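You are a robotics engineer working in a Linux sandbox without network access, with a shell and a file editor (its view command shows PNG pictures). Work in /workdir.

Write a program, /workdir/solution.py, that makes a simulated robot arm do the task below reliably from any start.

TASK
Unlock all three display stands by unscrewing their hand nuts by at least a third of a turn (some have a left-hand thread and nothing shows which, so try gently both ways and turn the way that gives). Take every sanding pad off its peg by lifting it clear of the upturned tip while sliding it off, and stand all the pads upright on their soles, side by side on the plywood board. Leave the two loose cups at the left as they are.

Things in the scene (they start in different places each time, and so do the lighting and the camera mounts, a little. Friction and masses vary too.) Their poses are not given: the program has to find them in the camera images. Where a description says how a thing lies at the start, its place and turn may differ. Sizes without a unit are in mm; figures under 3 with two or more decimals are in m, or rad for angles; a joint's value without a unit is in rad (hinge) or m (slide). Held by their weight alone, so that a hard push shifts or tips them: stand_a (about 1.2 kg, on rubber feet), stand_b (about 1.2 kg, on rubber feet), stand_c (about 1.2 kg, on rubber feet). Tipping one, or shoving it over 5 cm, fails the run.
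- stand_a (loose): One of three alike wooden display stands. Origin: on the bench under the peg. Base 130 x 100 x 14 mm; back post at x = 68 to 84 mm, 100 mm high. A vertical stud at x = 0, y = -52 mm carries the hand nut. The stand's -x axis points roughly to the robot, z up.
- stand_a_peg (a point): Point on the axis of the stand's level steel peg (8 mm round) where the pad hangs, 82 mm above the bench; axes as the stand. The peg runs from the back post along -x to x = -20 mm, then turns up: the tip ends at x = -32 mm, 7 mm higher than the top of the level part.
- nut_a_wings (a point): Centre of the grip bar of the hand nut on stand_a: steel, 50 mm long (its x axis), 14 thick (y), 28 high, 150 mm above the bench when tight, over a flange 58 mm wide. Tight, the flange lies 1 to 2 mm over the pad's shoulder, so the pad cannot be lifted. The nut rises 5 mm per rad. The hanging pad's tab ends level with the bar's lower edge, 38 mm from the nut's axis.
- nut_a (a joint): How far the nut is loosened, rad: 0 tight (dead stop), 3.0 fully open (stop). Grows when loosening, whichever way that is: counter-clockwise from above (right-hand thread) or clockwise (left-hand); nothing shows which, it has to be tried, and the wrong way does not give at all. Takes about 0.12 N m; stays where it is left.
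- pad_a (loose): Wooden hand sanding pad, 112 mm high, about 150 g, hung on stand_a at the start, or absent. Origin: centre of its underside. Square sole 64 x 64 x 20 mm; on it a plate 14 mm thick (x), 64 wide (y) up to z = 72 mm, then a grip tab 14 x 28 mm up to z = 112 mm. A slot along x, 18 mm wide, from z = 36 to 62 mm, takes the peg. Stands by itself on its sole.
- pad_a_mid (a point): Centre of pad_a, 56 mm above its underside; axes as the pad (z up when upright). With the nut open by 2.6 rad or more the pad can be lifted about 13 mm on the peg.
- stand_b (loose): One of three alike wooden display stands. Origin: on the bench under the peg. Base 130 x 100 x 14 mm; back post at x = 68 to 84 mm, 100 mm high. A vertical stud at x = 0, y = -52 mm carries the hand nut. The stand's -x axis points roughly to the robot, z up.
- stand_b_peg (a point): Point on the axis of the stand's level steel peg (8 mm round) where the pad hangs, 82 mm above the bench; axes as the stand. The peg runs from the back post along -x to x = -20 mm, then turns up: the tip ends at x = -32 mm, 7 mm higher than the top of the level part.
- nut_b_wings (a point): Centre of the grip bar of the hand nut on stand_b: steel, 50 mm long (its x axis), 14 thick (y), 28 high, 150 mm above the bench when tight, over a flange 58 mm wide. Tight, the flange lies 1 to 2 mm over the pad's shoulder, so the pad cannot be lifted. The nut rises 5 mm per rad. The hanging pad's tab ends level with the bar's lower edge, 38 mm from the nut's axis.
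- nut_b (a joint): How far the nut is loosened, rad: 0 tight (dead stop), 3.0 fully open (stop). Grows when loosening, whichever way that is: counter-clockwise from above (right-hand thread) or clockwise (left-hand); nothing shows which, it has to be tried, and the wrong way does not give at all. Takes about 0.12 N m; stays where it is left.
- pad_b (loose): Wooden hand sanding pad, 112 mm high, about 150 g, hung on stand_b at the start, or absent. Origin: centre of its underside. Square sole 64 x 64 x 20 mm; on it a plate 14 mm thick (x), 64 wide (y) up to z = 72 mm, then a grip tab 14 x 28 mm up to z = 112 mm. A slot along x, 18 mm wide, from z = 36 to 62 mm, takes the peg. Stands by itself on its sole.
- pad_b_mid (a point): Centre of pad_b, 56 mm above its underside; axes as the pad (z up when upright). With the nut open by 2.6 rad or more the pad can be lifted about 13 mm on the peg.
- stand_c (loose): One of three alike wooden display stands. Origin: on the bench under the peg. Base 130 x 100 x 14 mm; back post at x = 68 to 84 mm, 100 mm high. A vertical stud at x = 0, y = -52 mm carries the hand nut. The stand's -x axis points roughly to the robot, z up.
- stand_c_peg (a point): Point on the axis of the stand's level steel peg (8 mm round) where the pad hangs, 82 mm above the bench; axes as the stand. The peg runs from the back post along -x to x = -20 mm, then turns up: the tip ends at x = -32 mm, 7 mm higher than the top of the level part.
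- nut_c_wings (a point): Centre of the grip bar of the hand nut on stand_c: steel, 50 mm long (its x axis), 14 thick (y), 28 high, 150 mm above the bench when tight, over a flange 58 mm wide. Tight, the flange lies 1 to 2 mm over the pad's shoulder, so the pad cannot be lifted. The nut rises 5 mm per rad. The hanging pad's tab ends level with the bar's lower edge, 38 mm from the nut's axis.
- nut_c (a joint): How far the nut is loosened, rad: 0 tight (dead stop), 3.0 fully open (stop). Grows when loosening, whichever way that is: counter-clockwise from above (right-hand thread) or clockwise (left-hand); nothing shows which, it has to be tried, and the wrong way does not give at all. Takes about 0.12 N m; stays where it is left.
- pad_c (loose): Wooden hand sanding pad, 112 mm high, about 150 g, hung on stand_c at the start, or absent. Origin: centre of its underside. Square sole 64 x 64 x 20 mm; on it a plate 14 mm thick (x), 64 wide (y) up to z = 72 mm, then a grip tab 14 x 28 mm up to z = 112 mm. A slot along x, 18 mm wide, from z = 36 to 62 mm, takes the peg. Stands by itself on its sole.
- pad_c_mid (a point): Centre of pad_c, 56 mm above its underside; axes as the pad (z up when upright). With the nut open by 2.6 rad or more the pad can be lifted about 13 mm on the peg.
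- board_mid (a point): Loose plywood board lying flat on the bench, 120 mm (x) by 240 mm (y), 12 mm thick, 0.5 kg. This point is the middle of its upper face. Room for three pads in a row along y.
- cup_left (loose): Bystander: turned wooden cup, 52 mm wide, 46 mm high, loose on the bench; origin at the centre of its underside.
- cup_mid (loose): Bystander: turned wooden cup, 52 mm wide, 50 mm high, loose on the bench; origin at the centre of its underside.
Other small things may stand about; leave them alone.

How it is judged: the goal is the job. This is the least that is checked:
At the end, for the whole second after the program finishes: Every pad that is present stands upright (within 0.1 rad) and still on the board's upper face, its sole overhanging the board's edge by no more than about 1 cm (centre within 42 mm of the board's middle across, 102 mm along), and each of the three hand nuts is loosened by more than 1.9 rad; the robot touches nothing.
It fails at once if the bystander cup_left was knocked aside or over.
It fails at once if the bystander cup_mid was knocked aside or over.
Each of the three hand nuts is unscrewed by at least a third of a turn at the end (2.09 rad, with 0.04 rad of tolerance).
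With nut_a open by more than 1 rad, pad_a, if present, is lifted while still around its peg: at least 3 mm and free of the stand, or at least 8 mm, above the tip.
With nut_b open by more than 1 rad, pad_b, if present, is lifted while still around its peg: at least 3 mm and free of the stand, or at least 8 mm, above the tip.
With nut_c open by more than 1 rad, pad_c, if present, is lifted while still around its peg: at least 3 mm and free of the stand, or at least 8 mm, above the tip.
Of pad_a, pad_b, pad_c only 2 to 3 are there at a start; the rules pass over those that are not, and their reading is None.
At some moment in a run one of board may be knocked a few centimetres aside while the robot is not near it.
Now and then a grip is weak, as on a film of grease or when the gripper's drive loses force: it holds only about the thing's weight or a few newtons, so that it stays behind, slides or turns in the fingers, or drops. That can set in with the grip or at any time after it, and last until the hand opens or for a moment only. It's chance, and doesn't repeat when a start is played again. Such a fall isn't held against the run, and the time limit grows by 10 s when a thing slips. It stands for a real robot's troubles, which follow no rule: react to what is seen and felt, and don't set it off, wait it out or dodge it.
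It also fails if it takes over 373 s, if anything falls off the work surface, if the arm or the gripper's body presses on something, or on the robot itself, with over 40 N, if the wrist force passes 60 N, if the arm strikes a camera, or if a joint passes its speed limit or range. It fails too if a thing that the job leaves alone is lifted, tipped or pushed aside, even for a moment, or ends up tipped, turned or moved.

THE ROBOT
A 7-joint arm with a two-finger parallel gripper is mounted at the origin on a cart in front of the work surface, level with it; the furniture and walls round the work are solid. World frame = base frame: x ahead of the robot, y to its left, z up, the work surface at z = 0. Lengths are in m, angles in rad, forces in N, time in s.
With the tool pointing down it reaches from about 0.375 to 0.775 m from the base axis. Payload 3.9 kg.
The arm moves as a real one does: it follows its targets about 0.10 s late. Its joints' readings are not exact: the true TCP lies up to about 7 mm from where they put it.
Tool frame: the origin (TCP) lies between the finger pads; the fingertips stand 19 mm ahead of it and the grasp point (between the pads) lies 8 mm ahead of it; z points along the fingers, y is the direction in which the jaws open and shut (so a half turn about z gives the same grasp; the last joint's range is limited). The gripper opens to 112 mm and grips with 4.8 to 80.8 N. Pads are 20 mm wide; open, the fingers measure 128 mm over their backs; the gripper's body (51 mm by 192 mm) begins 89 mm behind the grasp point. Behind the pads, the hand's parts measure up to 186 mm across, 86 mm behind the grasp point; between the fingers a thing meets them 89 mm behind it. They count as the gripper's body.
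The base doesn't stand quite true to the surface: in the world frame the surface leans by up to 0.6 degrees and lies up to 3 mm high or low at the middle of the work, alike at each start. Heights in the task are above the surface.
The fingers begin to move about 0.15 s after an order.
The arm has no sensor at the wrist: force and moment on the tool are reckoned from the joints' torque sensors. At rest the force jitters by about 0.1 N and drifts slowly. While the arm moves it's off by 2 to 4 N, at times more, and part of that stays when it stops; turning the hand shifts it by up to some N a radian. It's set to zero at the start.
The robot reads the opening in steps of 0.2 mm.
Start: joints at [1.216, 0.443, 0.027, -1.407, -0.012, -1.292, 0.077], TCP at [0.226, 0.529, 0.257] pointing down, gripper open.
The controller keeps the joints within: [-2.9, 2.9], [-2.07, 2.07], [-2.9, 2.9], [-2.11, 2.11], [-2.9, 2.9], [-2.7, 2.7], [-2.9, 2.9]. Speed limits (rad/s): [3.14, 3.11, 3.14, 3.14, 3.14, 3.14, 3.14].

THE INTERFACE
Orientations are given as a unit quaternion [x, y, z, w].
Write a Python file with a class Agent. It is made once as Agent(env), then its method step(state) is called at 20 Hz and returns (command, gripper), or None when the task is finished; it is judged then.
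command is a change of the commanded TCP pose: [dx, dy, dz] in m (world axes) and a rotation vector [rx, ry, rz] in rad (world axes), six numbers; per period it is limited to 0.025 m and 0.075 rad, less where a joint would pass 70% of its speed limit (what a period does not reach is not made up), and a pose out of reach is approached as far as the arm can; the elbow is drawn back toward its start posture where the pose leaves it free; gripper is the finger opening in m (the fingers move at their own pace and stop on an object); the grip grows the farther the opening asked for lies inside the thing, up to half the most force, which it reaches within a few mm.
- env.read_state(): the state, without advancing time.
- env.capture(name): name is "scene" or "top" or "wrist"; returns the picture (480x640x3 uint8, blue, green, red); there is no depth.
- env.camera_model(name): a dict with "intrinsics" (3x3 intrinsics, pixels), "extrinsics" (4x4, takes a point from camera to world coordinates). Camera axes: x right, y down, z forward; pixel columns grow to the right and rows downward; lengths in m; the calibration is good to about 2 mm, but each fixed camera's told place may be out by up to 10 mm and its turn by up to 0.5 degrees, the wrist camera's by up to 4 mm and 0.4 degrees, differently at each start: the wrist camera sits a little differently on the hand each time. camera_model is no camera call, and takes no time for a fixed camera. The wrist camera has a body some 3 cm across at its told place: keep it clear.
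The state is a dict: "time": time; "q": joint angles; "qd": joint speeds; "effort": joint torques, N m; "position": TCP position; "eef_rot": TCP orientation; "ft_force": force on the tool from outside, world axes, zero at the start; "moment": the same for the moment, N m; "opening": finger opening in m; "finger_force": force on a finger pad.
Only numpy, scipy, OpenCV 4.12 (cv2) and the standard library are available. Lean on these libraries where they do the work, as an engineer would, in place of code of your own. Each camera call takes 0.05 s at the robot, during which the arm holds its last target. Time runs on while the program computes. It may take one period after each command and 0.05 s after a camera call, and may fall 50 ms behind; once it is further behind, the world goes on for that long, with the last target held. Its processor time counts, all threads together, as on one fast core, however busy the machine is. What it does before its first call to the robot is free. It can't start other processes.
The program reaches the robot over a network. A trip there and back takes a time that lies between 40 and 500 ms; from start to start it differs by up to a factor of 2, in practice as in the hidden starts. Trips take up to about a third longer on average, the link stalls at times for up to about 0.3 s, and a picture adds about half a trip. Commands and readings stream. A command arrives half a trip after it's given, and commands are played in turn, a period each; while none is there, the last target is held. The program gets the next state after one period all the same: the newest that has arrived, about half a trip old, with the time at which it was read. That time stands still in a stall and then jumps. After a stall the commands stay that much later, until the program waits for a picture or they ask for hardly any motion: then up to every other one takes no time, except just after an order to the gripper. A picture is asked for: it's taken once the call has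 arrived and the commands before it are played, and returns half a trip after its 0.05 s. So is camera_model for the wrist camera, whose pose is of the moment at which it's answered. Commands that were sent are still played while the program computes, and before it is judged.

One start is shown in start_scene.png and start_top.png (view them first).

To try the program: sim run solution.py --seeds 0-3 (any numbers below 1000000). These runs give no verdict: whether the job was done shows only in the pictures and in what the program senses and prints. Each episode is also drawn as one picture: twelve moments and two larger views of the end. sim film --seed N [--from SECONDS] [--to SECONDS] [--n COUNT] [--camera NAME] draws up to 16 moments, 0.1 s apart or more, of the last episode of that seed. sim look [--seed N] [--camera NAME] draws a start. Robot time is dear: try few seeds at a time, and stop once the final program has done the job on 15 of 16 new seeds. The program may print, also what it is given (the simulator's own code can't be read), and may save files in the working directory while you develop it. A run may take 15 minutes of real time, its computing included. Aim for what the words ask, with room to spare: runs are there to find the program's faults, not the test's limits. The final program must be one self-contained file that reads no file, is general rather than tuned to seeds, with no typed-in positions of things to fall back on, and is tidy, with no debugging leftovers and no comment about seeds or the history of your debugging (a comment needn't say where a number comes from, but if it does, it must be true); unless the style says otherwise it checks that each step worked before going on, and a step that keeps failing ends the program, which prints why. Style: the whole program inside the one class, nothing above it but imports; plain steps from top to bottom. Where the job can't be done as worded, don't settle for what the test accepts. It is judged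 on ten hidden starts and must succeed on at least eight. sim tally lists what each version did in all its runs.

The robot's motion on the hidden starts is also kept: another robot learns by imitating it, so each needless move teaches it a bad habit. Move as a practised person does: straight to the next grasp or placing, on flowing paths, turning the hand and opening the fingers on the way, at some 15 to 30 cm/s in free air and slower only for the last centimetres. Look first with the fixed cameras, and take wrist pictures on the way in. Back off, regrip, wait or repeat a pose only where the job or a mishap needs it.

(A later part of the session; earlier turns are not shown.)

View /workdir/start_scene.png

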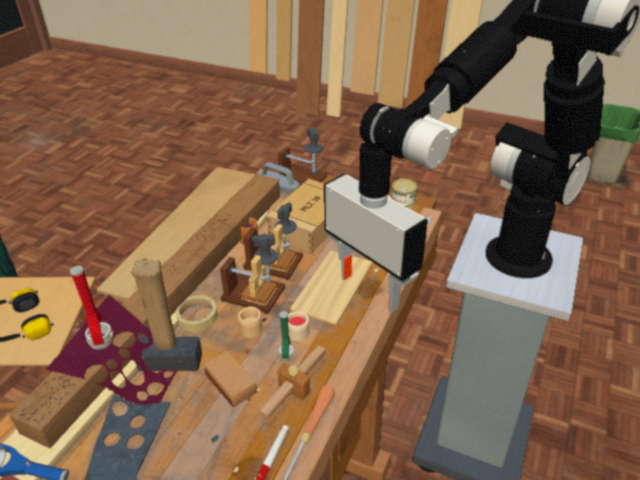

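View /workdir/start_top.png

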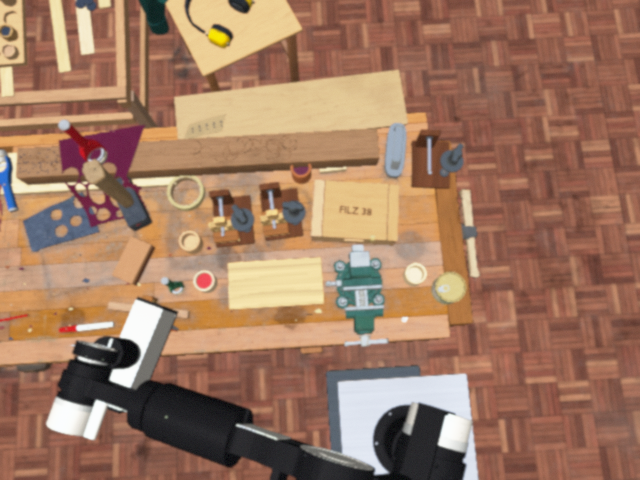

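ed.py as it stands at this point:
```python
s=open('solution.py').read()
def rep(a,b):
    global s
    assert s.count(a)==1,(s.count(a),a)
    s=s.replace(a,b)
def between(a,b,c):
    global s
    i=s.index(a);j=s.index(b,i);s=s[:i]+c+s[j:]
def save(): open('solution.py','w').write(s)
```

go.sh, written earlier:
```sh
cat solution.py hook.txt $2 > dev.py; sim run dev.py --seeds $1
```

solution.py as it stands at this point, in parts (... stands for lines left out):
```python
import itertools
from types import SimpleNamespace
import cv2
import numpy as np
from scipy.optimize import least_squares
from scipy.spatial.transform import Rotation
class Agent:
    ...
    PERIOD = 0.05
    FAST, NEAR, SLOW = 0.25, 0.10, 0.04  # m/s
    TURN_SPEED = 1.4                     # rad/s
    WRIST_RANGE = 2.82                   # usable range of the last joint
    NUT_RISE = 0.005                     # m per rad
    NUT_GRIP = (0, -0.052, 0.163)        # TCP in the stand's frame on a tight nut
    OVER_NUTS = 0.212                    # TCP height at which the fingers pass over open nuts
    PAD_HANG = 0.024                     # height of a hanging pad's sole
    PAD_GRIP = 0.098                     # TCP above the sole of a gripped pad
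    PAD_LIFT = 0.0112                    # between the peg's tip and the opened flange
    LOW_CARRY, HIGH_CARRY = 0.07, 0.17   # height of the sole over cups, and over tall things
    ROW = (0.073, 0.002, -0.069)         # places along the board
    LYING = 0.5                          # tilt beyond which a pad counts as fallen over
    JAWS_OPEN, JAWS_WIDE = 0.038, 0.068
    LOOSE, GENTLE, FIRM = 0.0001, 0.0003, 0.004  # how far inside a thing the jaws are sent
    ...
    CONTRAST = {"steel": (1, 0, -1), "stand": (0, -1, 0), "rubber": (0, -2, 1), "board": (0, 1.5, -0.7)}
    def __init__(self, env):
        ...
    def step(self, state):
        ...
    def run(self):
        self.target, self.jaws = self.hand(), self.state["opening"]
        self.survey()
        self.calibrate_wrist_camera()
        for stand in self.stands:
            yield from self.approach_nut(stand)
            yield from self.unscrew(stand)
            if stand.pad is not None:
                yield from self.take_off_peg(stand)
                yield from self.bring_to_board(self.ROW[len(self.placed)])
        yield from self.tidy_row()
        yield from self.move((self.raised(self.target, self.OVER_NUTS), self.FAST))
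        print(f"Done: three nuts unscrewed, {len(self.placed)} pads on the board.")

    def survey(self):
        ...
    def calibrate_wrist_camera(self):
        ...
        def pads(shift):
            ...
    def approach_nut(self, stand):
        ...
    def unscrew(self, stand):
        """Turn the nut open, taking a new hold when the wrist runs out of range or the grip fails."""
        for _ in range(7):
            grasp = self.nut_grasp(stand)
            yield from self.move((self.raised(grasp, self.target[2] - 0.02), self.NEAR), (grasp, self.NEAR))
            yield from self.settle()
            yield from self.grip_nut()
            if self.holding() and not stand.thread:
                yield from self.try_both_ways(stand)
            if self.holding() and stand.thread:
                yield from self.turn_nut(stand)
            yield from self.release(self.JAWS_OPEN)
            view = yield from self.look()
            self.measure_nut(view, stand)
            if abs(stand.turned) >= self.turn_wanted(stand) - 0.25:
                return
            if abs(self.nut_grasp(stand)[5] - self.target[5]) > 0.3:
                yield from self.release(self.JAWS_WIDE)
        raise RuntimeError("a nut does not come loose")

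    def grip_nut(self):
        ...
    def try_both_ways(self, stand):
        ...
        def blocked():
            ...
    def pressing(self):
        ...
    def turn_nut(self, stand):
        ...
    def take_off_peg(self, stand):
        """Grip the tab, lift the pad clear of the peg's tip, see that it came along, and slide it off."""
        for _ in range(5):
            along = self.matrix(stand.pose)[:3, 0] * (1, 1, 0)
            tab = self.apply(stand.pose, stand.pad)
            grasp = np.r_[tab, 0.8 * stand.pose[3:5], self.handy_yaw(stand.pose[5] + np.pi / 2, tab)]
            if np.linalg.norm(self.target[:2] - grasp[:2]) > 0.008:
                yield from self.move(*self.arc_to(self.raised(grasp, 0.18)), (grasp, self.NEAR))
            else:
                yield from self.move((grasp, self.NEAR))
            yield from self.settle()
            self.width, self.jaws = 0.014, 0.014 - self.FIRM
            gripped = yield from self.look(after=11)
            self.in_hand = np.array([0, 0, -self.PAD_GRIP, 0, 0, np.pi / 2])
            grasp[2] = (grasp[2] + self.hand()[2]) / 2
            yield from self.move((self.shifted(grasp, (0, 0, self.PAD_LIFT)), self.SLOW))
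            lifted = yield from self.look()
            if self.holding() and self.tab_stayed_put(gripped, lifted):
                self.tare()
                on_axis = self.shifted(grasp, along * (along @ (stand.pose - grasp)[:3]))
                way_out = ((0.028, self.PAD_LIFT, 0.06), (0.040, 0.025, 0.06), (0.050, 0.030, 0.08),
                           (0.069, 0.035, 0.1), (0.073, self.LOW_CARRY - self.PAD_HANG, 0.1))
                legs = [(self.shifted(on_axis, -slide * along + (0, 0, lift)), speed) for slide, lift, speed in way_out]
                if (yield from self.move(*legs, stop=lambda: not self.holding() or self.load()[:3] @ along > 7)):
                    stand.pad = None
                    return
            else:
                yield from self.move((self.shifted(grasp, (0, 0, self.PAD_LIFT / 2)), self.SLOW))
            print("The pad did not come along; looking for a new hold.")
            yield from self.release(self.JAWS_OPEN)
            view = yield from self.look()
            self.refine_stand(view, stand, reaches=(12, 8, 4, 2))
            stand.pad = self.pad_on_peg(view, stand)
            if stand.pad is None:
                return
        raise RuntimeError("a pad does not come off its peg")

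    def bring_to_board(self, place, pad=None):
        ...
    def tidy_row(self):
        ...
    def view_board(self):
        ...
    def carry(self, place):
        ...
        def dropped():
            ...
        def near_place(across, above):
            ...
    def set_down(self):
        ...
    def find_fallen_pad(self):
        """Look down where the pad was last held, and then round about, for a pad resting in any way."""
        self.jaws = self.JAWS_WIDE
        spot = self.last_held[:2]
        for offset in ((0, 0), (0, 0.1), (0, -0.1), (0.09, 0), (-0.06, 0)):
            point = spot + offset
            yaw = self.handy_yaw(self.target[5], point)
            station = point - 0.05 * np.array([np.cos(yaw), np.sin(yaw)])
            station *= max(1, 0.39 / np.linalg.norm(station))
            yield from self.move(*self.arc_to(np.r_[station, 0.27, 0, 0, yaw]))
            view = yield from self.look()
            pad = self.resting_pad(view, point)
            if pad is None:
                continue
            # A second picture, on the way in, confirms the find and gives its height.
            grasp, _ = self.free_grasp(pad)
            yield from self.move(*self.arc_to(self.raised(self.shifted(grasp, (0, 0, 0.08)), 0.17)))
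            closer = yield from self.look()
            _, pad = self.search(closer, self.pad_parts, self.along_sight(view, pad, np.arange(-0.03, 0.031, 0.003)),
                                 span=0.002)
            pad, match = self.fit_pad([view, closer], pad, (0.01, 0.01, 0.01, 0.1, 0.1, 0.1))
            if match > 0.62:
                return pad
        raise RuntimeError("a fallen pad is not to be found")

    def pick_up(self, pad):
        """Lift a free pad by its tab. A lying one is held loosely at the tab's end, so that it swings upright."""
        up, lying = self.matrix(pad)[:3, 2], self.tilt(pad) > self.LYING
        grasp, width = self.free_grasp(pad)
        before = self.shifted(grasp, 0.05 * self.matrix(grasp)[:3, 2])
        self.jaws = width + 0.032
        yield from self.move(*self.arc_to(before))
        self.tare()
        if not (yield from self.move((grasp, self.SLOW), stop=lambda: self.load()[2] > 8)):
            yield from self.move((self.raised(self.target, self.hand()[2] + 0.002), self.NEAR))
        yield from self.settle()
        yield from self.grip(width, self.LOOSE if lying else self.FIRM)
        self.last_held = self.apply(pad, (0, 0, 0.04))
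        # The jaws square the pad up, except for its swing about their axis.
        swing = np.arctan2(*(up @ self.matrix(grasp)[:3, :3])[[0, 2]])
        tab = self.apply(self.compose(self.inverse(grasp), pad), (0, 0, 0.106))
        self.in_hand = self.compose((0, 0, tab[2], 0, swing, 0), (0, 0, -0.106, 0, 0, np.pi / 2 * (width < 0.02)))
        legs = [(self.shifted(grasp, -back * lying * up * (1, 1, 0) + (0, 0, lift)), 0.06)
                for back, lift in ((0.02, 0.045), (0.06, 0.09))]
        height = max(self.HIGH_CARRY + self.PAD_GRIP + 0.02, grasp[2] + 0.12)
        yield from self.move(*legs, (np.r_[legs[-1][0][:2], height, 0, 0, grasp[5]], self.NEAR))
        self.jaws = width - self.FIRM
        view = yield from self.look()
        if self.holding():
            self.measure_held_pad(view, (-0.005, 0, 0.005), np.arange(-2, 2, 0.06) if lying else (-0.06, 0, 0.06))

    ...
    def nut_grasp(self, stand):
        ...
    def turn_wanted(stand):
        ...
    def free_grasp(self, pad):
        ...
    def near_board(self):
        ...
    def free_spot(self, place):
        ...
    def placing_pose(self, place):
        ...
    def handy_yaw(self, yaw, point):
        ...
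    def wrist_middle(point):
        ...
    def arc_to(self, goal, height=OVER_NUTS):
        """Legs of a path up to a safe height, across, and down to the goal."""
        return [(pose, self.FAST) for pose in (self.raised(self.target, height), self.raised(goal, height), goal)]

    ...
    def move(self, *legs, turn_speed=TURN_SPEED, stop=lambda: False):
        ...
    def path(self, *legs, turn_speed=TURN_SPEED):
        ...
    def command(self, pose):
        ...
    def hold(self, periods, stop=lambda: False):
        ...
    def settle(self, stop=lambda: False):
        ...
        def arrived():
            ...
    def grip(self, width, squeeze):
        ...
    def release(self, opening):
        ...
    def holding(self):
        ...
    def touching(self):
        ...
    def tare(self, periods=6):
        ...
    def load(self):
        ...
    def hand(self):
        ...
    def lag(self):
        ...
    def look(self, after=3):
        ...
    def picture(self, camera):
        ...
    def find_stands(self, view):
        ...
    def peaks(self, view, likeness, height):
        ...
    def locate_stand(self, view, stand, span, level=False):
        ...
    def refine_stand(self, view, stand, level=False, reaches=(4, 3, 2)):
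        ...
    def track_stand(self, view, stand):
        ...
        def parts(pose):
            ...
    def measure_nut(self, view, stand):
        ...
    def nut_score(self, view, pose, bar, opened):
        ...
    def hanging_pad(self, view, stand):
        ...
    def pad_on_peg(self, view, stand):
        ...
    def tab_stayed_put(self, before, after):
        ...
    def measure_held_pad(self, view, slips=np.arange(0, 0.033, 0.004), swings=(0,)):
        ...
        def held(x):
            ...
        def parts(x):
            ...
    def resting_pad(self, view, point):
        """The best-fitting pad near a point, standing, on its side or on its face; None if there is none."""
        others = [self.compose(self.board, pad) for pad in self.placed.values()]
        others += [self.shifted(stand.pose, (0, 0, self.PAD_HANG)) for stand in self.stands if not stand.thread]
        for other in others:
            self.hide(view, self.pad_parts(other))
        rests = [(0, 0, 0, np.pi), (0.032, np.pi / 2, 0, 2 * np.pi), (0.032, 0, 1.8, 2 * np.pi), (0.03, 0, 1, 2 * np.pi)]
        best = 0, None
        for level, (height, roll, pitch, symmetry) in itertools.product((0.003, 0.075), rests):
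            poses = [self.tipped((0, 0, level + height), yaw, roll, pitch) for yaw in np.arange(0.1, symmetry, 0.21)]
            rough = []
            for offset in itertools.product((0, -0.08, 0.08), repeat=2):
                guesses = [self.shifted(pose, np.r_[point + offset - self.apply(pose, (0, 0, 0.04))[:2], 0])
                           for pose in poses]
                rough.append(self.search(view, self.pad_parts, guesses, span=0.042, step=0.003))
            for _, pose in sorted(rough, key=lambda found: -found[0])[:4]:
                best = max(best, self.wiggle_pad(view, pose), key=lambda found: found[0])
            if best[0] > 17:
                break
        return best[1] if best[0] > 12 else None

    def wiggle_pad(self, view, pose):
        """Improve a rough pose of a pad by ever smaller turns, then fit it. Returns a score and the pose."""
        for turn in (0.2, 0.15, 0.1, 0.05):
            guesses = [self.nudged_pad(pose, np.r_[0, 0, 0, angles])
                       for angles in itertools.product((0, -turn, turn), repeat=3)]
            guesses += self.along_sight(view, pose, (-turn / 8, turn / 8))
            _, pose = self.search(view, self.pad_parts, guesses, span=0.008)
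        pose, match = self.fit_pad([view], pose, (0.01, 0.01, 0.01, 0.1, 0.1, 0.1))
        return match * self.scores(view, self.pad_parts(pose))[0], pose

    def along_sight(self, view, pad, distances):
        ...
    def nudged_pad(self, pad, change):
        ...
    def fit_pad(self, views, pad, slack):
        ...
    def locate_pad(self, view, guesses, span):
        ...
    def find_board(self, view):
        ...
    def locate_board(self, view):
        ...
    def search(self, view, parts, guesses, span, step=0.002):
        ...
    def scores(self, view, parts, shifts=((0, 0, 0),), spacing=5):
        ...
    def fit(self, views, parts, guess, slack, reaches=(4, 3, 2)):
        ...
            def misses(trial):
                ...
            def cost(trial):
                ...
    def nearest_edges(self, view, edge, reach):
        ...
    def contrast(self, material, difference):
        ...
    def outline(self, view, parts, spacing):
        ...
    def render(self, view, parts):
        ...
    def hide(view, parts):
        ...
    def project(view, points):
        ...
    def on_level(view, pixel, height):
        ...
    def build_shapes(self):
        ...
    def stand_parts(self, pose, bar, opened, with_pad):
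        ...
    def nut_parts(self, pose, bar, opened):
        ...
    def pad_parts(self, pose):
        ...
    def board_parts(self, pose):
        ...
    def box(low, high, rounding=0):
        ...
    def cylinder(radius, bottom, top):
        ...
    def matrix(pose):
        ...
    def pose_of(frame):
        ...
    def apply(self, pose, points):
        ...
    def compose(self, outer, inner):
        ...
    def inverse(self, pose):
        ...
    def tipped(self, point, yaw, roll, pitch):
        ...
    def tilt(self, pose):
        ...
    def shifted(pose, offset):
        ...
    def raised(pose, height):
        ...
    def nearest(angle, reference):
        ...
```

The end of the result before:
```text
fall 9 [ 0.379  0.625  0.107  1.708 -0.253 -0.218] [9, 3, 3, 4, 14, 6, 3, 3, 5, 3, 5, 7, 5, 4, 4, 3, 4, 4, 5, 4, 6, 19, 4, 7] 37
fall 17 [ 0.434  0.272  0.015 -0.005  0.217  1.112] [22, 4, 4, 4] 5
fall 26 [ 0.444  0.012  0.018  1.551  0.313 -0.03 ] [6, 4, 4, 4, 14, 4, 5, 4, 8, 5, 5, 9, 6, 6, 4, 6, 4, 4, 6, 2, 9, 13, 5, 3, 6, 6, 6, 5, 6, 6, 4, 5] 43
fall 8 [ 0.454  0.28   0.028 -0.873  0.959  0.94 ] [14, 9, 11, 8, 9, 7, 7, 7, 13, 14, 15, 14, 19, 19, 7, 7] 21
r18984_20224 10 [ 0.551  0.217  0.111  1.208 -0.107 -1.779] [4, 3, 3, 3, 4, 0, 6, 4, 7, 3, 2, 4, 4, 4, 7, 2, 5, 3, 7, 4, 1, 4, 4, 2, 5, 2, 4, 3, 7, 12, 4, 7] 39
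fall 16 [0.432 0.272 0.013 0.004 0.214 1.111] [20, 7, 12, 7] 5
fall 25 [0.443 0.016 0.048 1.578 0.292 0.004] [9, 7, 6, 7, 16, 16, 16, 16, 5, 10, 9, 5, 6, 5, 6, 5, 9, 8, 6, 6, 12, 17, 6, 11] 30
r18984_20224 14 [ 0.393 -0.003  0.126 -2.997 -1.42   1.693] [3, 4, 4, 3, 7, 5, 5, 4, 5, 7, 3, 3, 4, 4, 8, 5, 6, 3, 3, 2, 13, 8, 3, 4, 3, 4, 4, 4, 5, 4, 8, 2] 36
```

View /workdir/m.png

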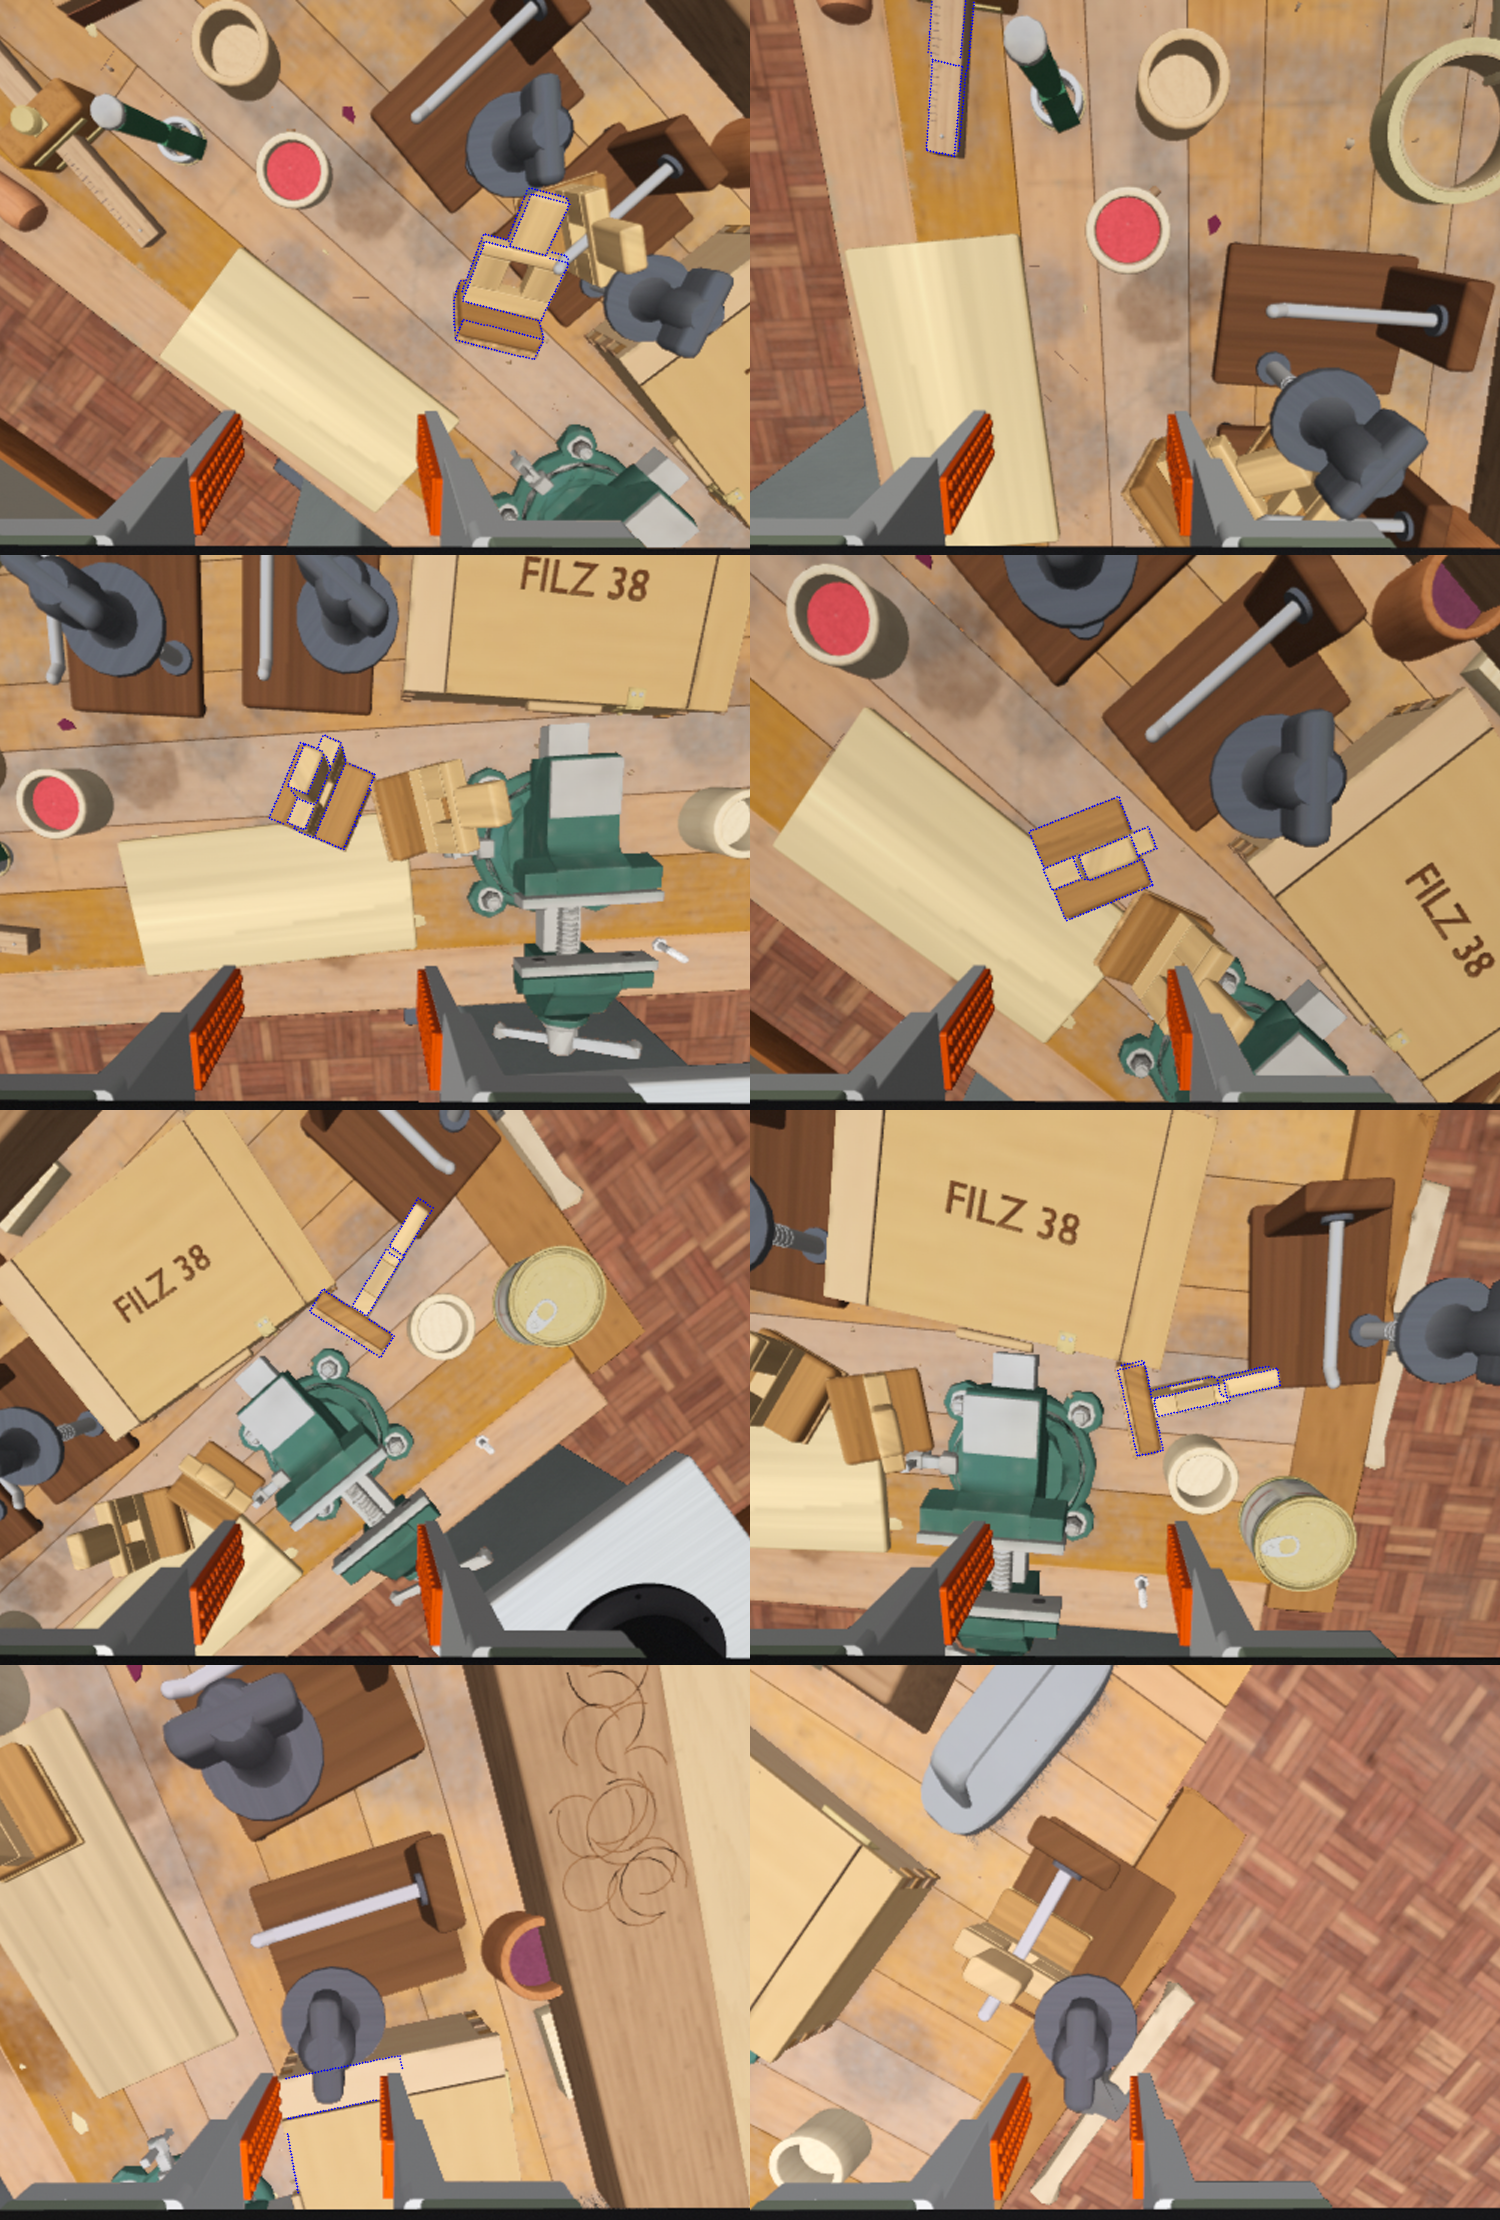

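```bash
cd /workdir; python3 - <<'E'
from ed import *
rep("""        return match * self.scores(view, self.pad_parts(pose))[0], pose
""","""        parts = self.pad_parts(pose)
        middles = self.project(view, np.array([vertices.mean(0) for _, vertices in parts]))
        shown = cv2.remap(self.render(view, parts)[0], np.float32([middles]), None, cv2.INTER_NEAREST, borderValue=254)
        return match * self.scores(view, parts)[0] * np.all(shown < len(parts)), pose
""")
rep("best[0] > 17","best[0] > 13.5");rep("best[0] > 12","best[0] > 10.5")
rep("np.arange(-0.03, 0.031, 0.003)","np.arange(-0.04, 0.041, 0.003)")
rep("""        before = self.shifted(grasp, 0.05""","""        for stand in self.stands:
            x, y, z = self.apply(self.compose(self.inverse(grasp), stand.pose), (0, -0.052, 0.179))
            if abs(x) < 0.04 and abs(y) < 0.11 and z > 0.09:
                raise RuntimeError("a fallen pad lies too close to a stand for the gripper")
        before = self.shifted(grasp, 0.05""")
rep("        yield from self.move(*self.arc_to(before))\n","        yield from self.move(*self.arc_to(before))\n        yield from self.settle()\n")
between('        """Legs of a path up to',"    # -------",'''        """Legs of a path up to a safe height, across, and down to the goal; a goal just below needs no arc."""
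        if np.linalg.norm(goal[:2] - self.target[:2]) < 0.025:
            return [(goal, self.NEAR)]
        return [(pose, self.FAST) for pose in (self.raised(self.target, height), self.raised(goal, height), goal)]

''')
between("            if np.linalg.norm(self.target[:2] - grasp[:2]) > 0.008","            yield from self.settle()\n            self.width","""            if np.linalg.norm(self.target[:2] - grasp[:2]) > 0.008:
                way_in = [self.raised(self.target, self.OVER_NUTS), self.raised(grasp, self.OVER_NUTS),
                          self.raised(grasp, 0.175)]
            else:
                way_in = []
            yield from self.move(*((pose, self.FAST) for pose in way_in), (grasp, self.NEAR))
""")
save()
E
time sh go.sh 7-8 drop.txt > out.txt; grep -v 'wiggle.* 0\.[0-4].$' out.txt
```

```text
seed 7: ran (93.97 s, 5.45 s of it while the program computed)
  peaks (forces smoothed over 0.04 s; joint_speed as a share of its limit): {'wrist_N': 49.85, 'joint_speed': 0.56}
  printed:
    ID 20617_21338
    0.7 #0 find_board [389.4 299.   12.    0.   -0.  104.3] 1.00
    1.5 #1 calibrate_wrist_camera [-0.8  0.8  2.4] 1.00
    3.9 #2 locate_stand th0 [531.2 425.8  -1.    2.7   2.7  32.4  -8.7] 0.98
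    8.5 #3 try_both_ways_t th0[-4.86 -5.53 20.66 -0.22] [532.4 426.3   0.1   3.8   1.4   5.1 109.5] 0.95
    11.7 #4 measure_nut th1 [ 533.4  427.9   -0.6    9.2    1.9    3.9 2212.3] 0.93
    18.9 #5 measure_nut th1 [ 531.7  426.5   -1.     4.1    2.9    4.6 2486.8] 0.95
    20.9 #6 locate_stand th0 [563.  302.2  -1.6  10.5   6.8 -38.6  42. ] 0.99
    26.6 #7 try_both_ways_t th0[-2.58  0.19 -8.29  0.14] [562.7 300.9  -0.8   5.6   4.7 -20.3 -90.1] 0.99
    29.6 #8 measure_nut th-1 [  563.8   301.7    -0.1    10.4     1.    -18.1 -1910.3] 0.87
    36.8 #9 measure_nut th-1 [  561.7   299.2    -2.1     4.9     5.2   -19.4 -2823.4] 0.96
    The pad did not come along; looking for a new hold.
    43.4 #12 take_off_peg th-1 [  563.2   301.6    -0.2    12.6     2.3   -19.1 -2821.1] 0.98
    43.4 #12 locate_pad [ -0.3  -0.3   0.   -6.9  -0.7 -10.3] 0.91
    48.7 #15 measure_held_pad [ 0.8 -0.3  0.5 16.9] 0.80
    48.7 #15 locate_board [394.6 302.2  11.1   0.    0.  173.7] 0.06
    48.7 #15 locate_board [333.  321.8  12.3   0.2   0.2 109.5] 0.99
    52.5 #16 locate_pad [ 0.8 -0.8  0.3 12.3 -2.6 -6. ] 0.90
    52.5 #16 locate_board [332.5 322.7  11.    0.3   0.  104.6] 1.00
    52.5 #16 locate_board [332.5 322.7  11.    0.3   0.  104.6] 1.00
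    56.3 #17 locate_stand th0 [ 558.   -80.7   -3.2   11.4    0.9 -279.5    6.7] 1.00
    59.9 #18 try_both_ways_t th0[ 2.77 -0.4  12.91  0.17] [ 558.5  -80.4   -2.7   12.7    0.7 -285.2  -46.4] 1.00
    63.7 #19 measure_nut th-1 [  560.2   -79.3    -2.5    17.5    -1.8  -286.1 -2821.6] 0.87
    DROP 70.5167 [ 0.463  0.021  0.267  0.011 -0.001 -1.774]
    The pad is not in its place; fetching it.
    72.5 #22 wiggle_pad [  0.4   0.6   9.    6.9   9.4 -13.3] 0.61
    72.5 #22 wiggle_pad [-0.   0.4  6.4  5.3 13.1 23.2] 0.54
    72.5 #22 wiggle_pad [ -2.7   0.7 -12.9  22.   42.9  -9.2] 0.57
    72.5 #22 wiggle_pad [-0.   0.4  6.4  5.3 13.1 23.2] 0.54
    72.5 #22 wiggle_pad [  0.2   0.3   4.4 -26.7 -32.1   6.3] 0.88
    72.5 #22 wiggle_pad [-0.7  1.6  6.  11.5 28.2  0.9] 0.88
    72.5 #22 wiggle_pad [-0.9  1.4  0.2 -6.7 10.5 12.9] 0.85
    77.3 #23 find_fallen_pad [-0.3  1.8 -3.8  4.3  4.8 -2.7] 0.88
    lag 10 {0.073: array([ 0.001,  0.074, -0.007])}
    86.0 #24 measure_held_pad [   -4.6    -0.4    -5.4 -1566.3] 0.76
    88.5 #25 measure_held_pad [-2.4 -0.2 -7.4 -0.4] 0.70
    88.5 #25 locate_board [332.  320.1  11.   -0.    0.  104.7] 0.96
    91.7 #26 locate_pad [ 0.6  1.2  0.3  8.1 -4.1  1.3] 0.86
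    91.7 #26 locate_board [332.4 322.3  11.    0.1   0.  105. ] 0.97
    Done: three nuts unscrewed, 2 pads on the board.
    lag 10 {0.073: array([ 0.001,  0.074, -0.007]), 0.002: array([ 0.001,  0.   , -0.001])}
seed 8: ran (111.27 s, 6.5 s of it while the program computed)
  peaks (forces smoothed over 0.04 s; joint_speed as a share of its limit): {'wrist_N': 35.1, 'joint_speed': 0.42}
  printed:
    ID 18389_21337
    0.7 #0 find_board [315.6 358.3  12.    0.   -0.  -27.6] 1.00
    2.2 #1 calibrate_wrist_camera [-1.3  1.2  2. ] 1.00
    4.5 #2 locate_stand th0 [ 467.9  467.    -2.2    1.7    3.6 -120.8   41.3] 1.00
    9.2 #3 try_both_ways_t th0[2.68 2.33 8.09 0.26] [ 467.7  466.7   -0.4    1.4    2.2  -80.  -109.1] 0.97
    12.1 #4 measure_nut th-1 [  468.6   466.2    -0.6     8.1     5.    -92.  -1545.4] 0.96
    20.1 #5 measure_nut th-1 [  467.6   466.4     1.3     4.2    -0.2   -91.  -2824. ] 0.96
    27.8 #8 measure_held_pad [-1.7 -0.4 -6.7 -8.3] 0.83
    27.8 #8 locate_board [303.3 370.3   9.8   0.   -0.   -3.3] 0.49
    27.8 #8 locate_board [333.5 404.2  10.1   0.    0.  -27.4] 0.91
    33.0 #9 locate_pad [ 0.4  1.1  0.3  6.6  0.8 -5.4] 0.86
    33.0 #9 locate_board [333.4 404.   10.3   0.    0.  -27.5] 0.92
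    35.4 #10 locate_stand th0 [469.7 324.4  -2.2   4.3  -2.8 -63.4   1.4] 1.00
    40.6 #11 try_both_ways_t th0[-0.47  0.95 -9.61  0.08] [ 466.2  323.4   -0.7    1.7   -0.9  -41.1 -101.2] 0.98
    44.4 #12 measure_nut th-1 [  467.7   325.9    -1.      8.4     4.8   -44.2 -2687.9] 0.92
    51.2 #15 measure_held_pad [-0.2 -0.6 -2.9 -3.8] 0.63
    51.2 #15 locate_board [333.7 405.2  10.1  -0.    0.  -25.3] 0.98
    56.7 #16 locate_pad [  0.1  -0.    0.3 -10.2   4.2  -1.9] 0.77
    56.7 #16 locate_board [334.4 404.   10.6   0.1  -0.  -28. ] 0.99
    60.5 #17 locate_stand th0 [533.7 -82.1  -2.9   9.3  -4.3 -24.1   1.8] 0.98
    65.2 #18 try_both_ways_t th0[ 0.42  2.47 -2.16  0.11] [ 538.   -82.7   -2.4   12.1   -4.4 -102.3    5.2] 0.95
    67.7 #19 try_both_ways_t th0[-3.16 -3.48 11.76 -0.12] [539.8 -80.6  -2.   12.8  -4.2 -71.6 125.1] 0.95
    70.4 #20 measure_nut th1 [ 540.6  -78.8   -2.2   17.5   -1.4  -54.8 1349.9] 0.93
    78.4 #21 measure_nut th1 [ 541.   -81.4   -2.8   11.2   -2.4   -6.4 2779.6] 0.96
    DROP 85.4083 [ 0.44   0.026  0.266  0.007 -0.001  1.559]
    The pad is not in its place; fetching it.
    87.7 #24 wiggle_pad [  1.4   0.2   2.2 -14.2  -7.4  68.1] 0.56
    87.7 #24 wiggle_pad [  1.2   0.   -2.2  43.2 -52.4 -31.8] 0.79
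    87.7 #24 wiggle_pad [ 0.6 -2.2 -3.3 12.9 39.3 13.2] 0.50
    87.7 #24 wiggle_pad [  0.3  -2.7  -6.6 -45.8  25.6  -9.8] 0.83
    93.9 #25 find_fallen_pad [ -1.    1.7  -7.4 -29.5 -34.9  17.2] 0.87
    lag 12 {0.073: array([0.001, 0.075, 3.136]), 0.002: array([-0.   ,  0.002, -3.141])}
    102.9 #26 measure_held_pad [   -9.2    -1.     -5.2 -1591.8] 0.79
    105.7 #27 measure_held_pad [ -2.   -0.6  -3.3 -13.1] 0.86
    105.7 #27 locate_board [335.8 402.4   9.4  -0.   -0.  -24.8] 0.96
    108.8 #28 locate_pad [ 0.3  1.   0.4  4.9  1.8 -6.4] 0.83
    108.8 #28 locate_board [336.  405.   11.1   0.1   0.  -28. ] 1.00
    108.8 #28 locate_board [336.  405.   11.1   0.1   0.  -28. ] 1.00
    Done: three nuts unscrewed, 3 pads on the board.
    lag 11 {0.073: array([0.001, 0.075, 3.136]), 0.002: array([-0.   ,  0.002, -3.141]), -0.069: array([ 0.001, -0.065,  3.133])}
seed 7 drawn, picture: /workdir/pics/film_22_7.png
seed 8 drawn, picture: /workdir/pics/film_22_8.png
2 run

real	4m53.003s
user	0m0.068s
sys	0m0.016s
```

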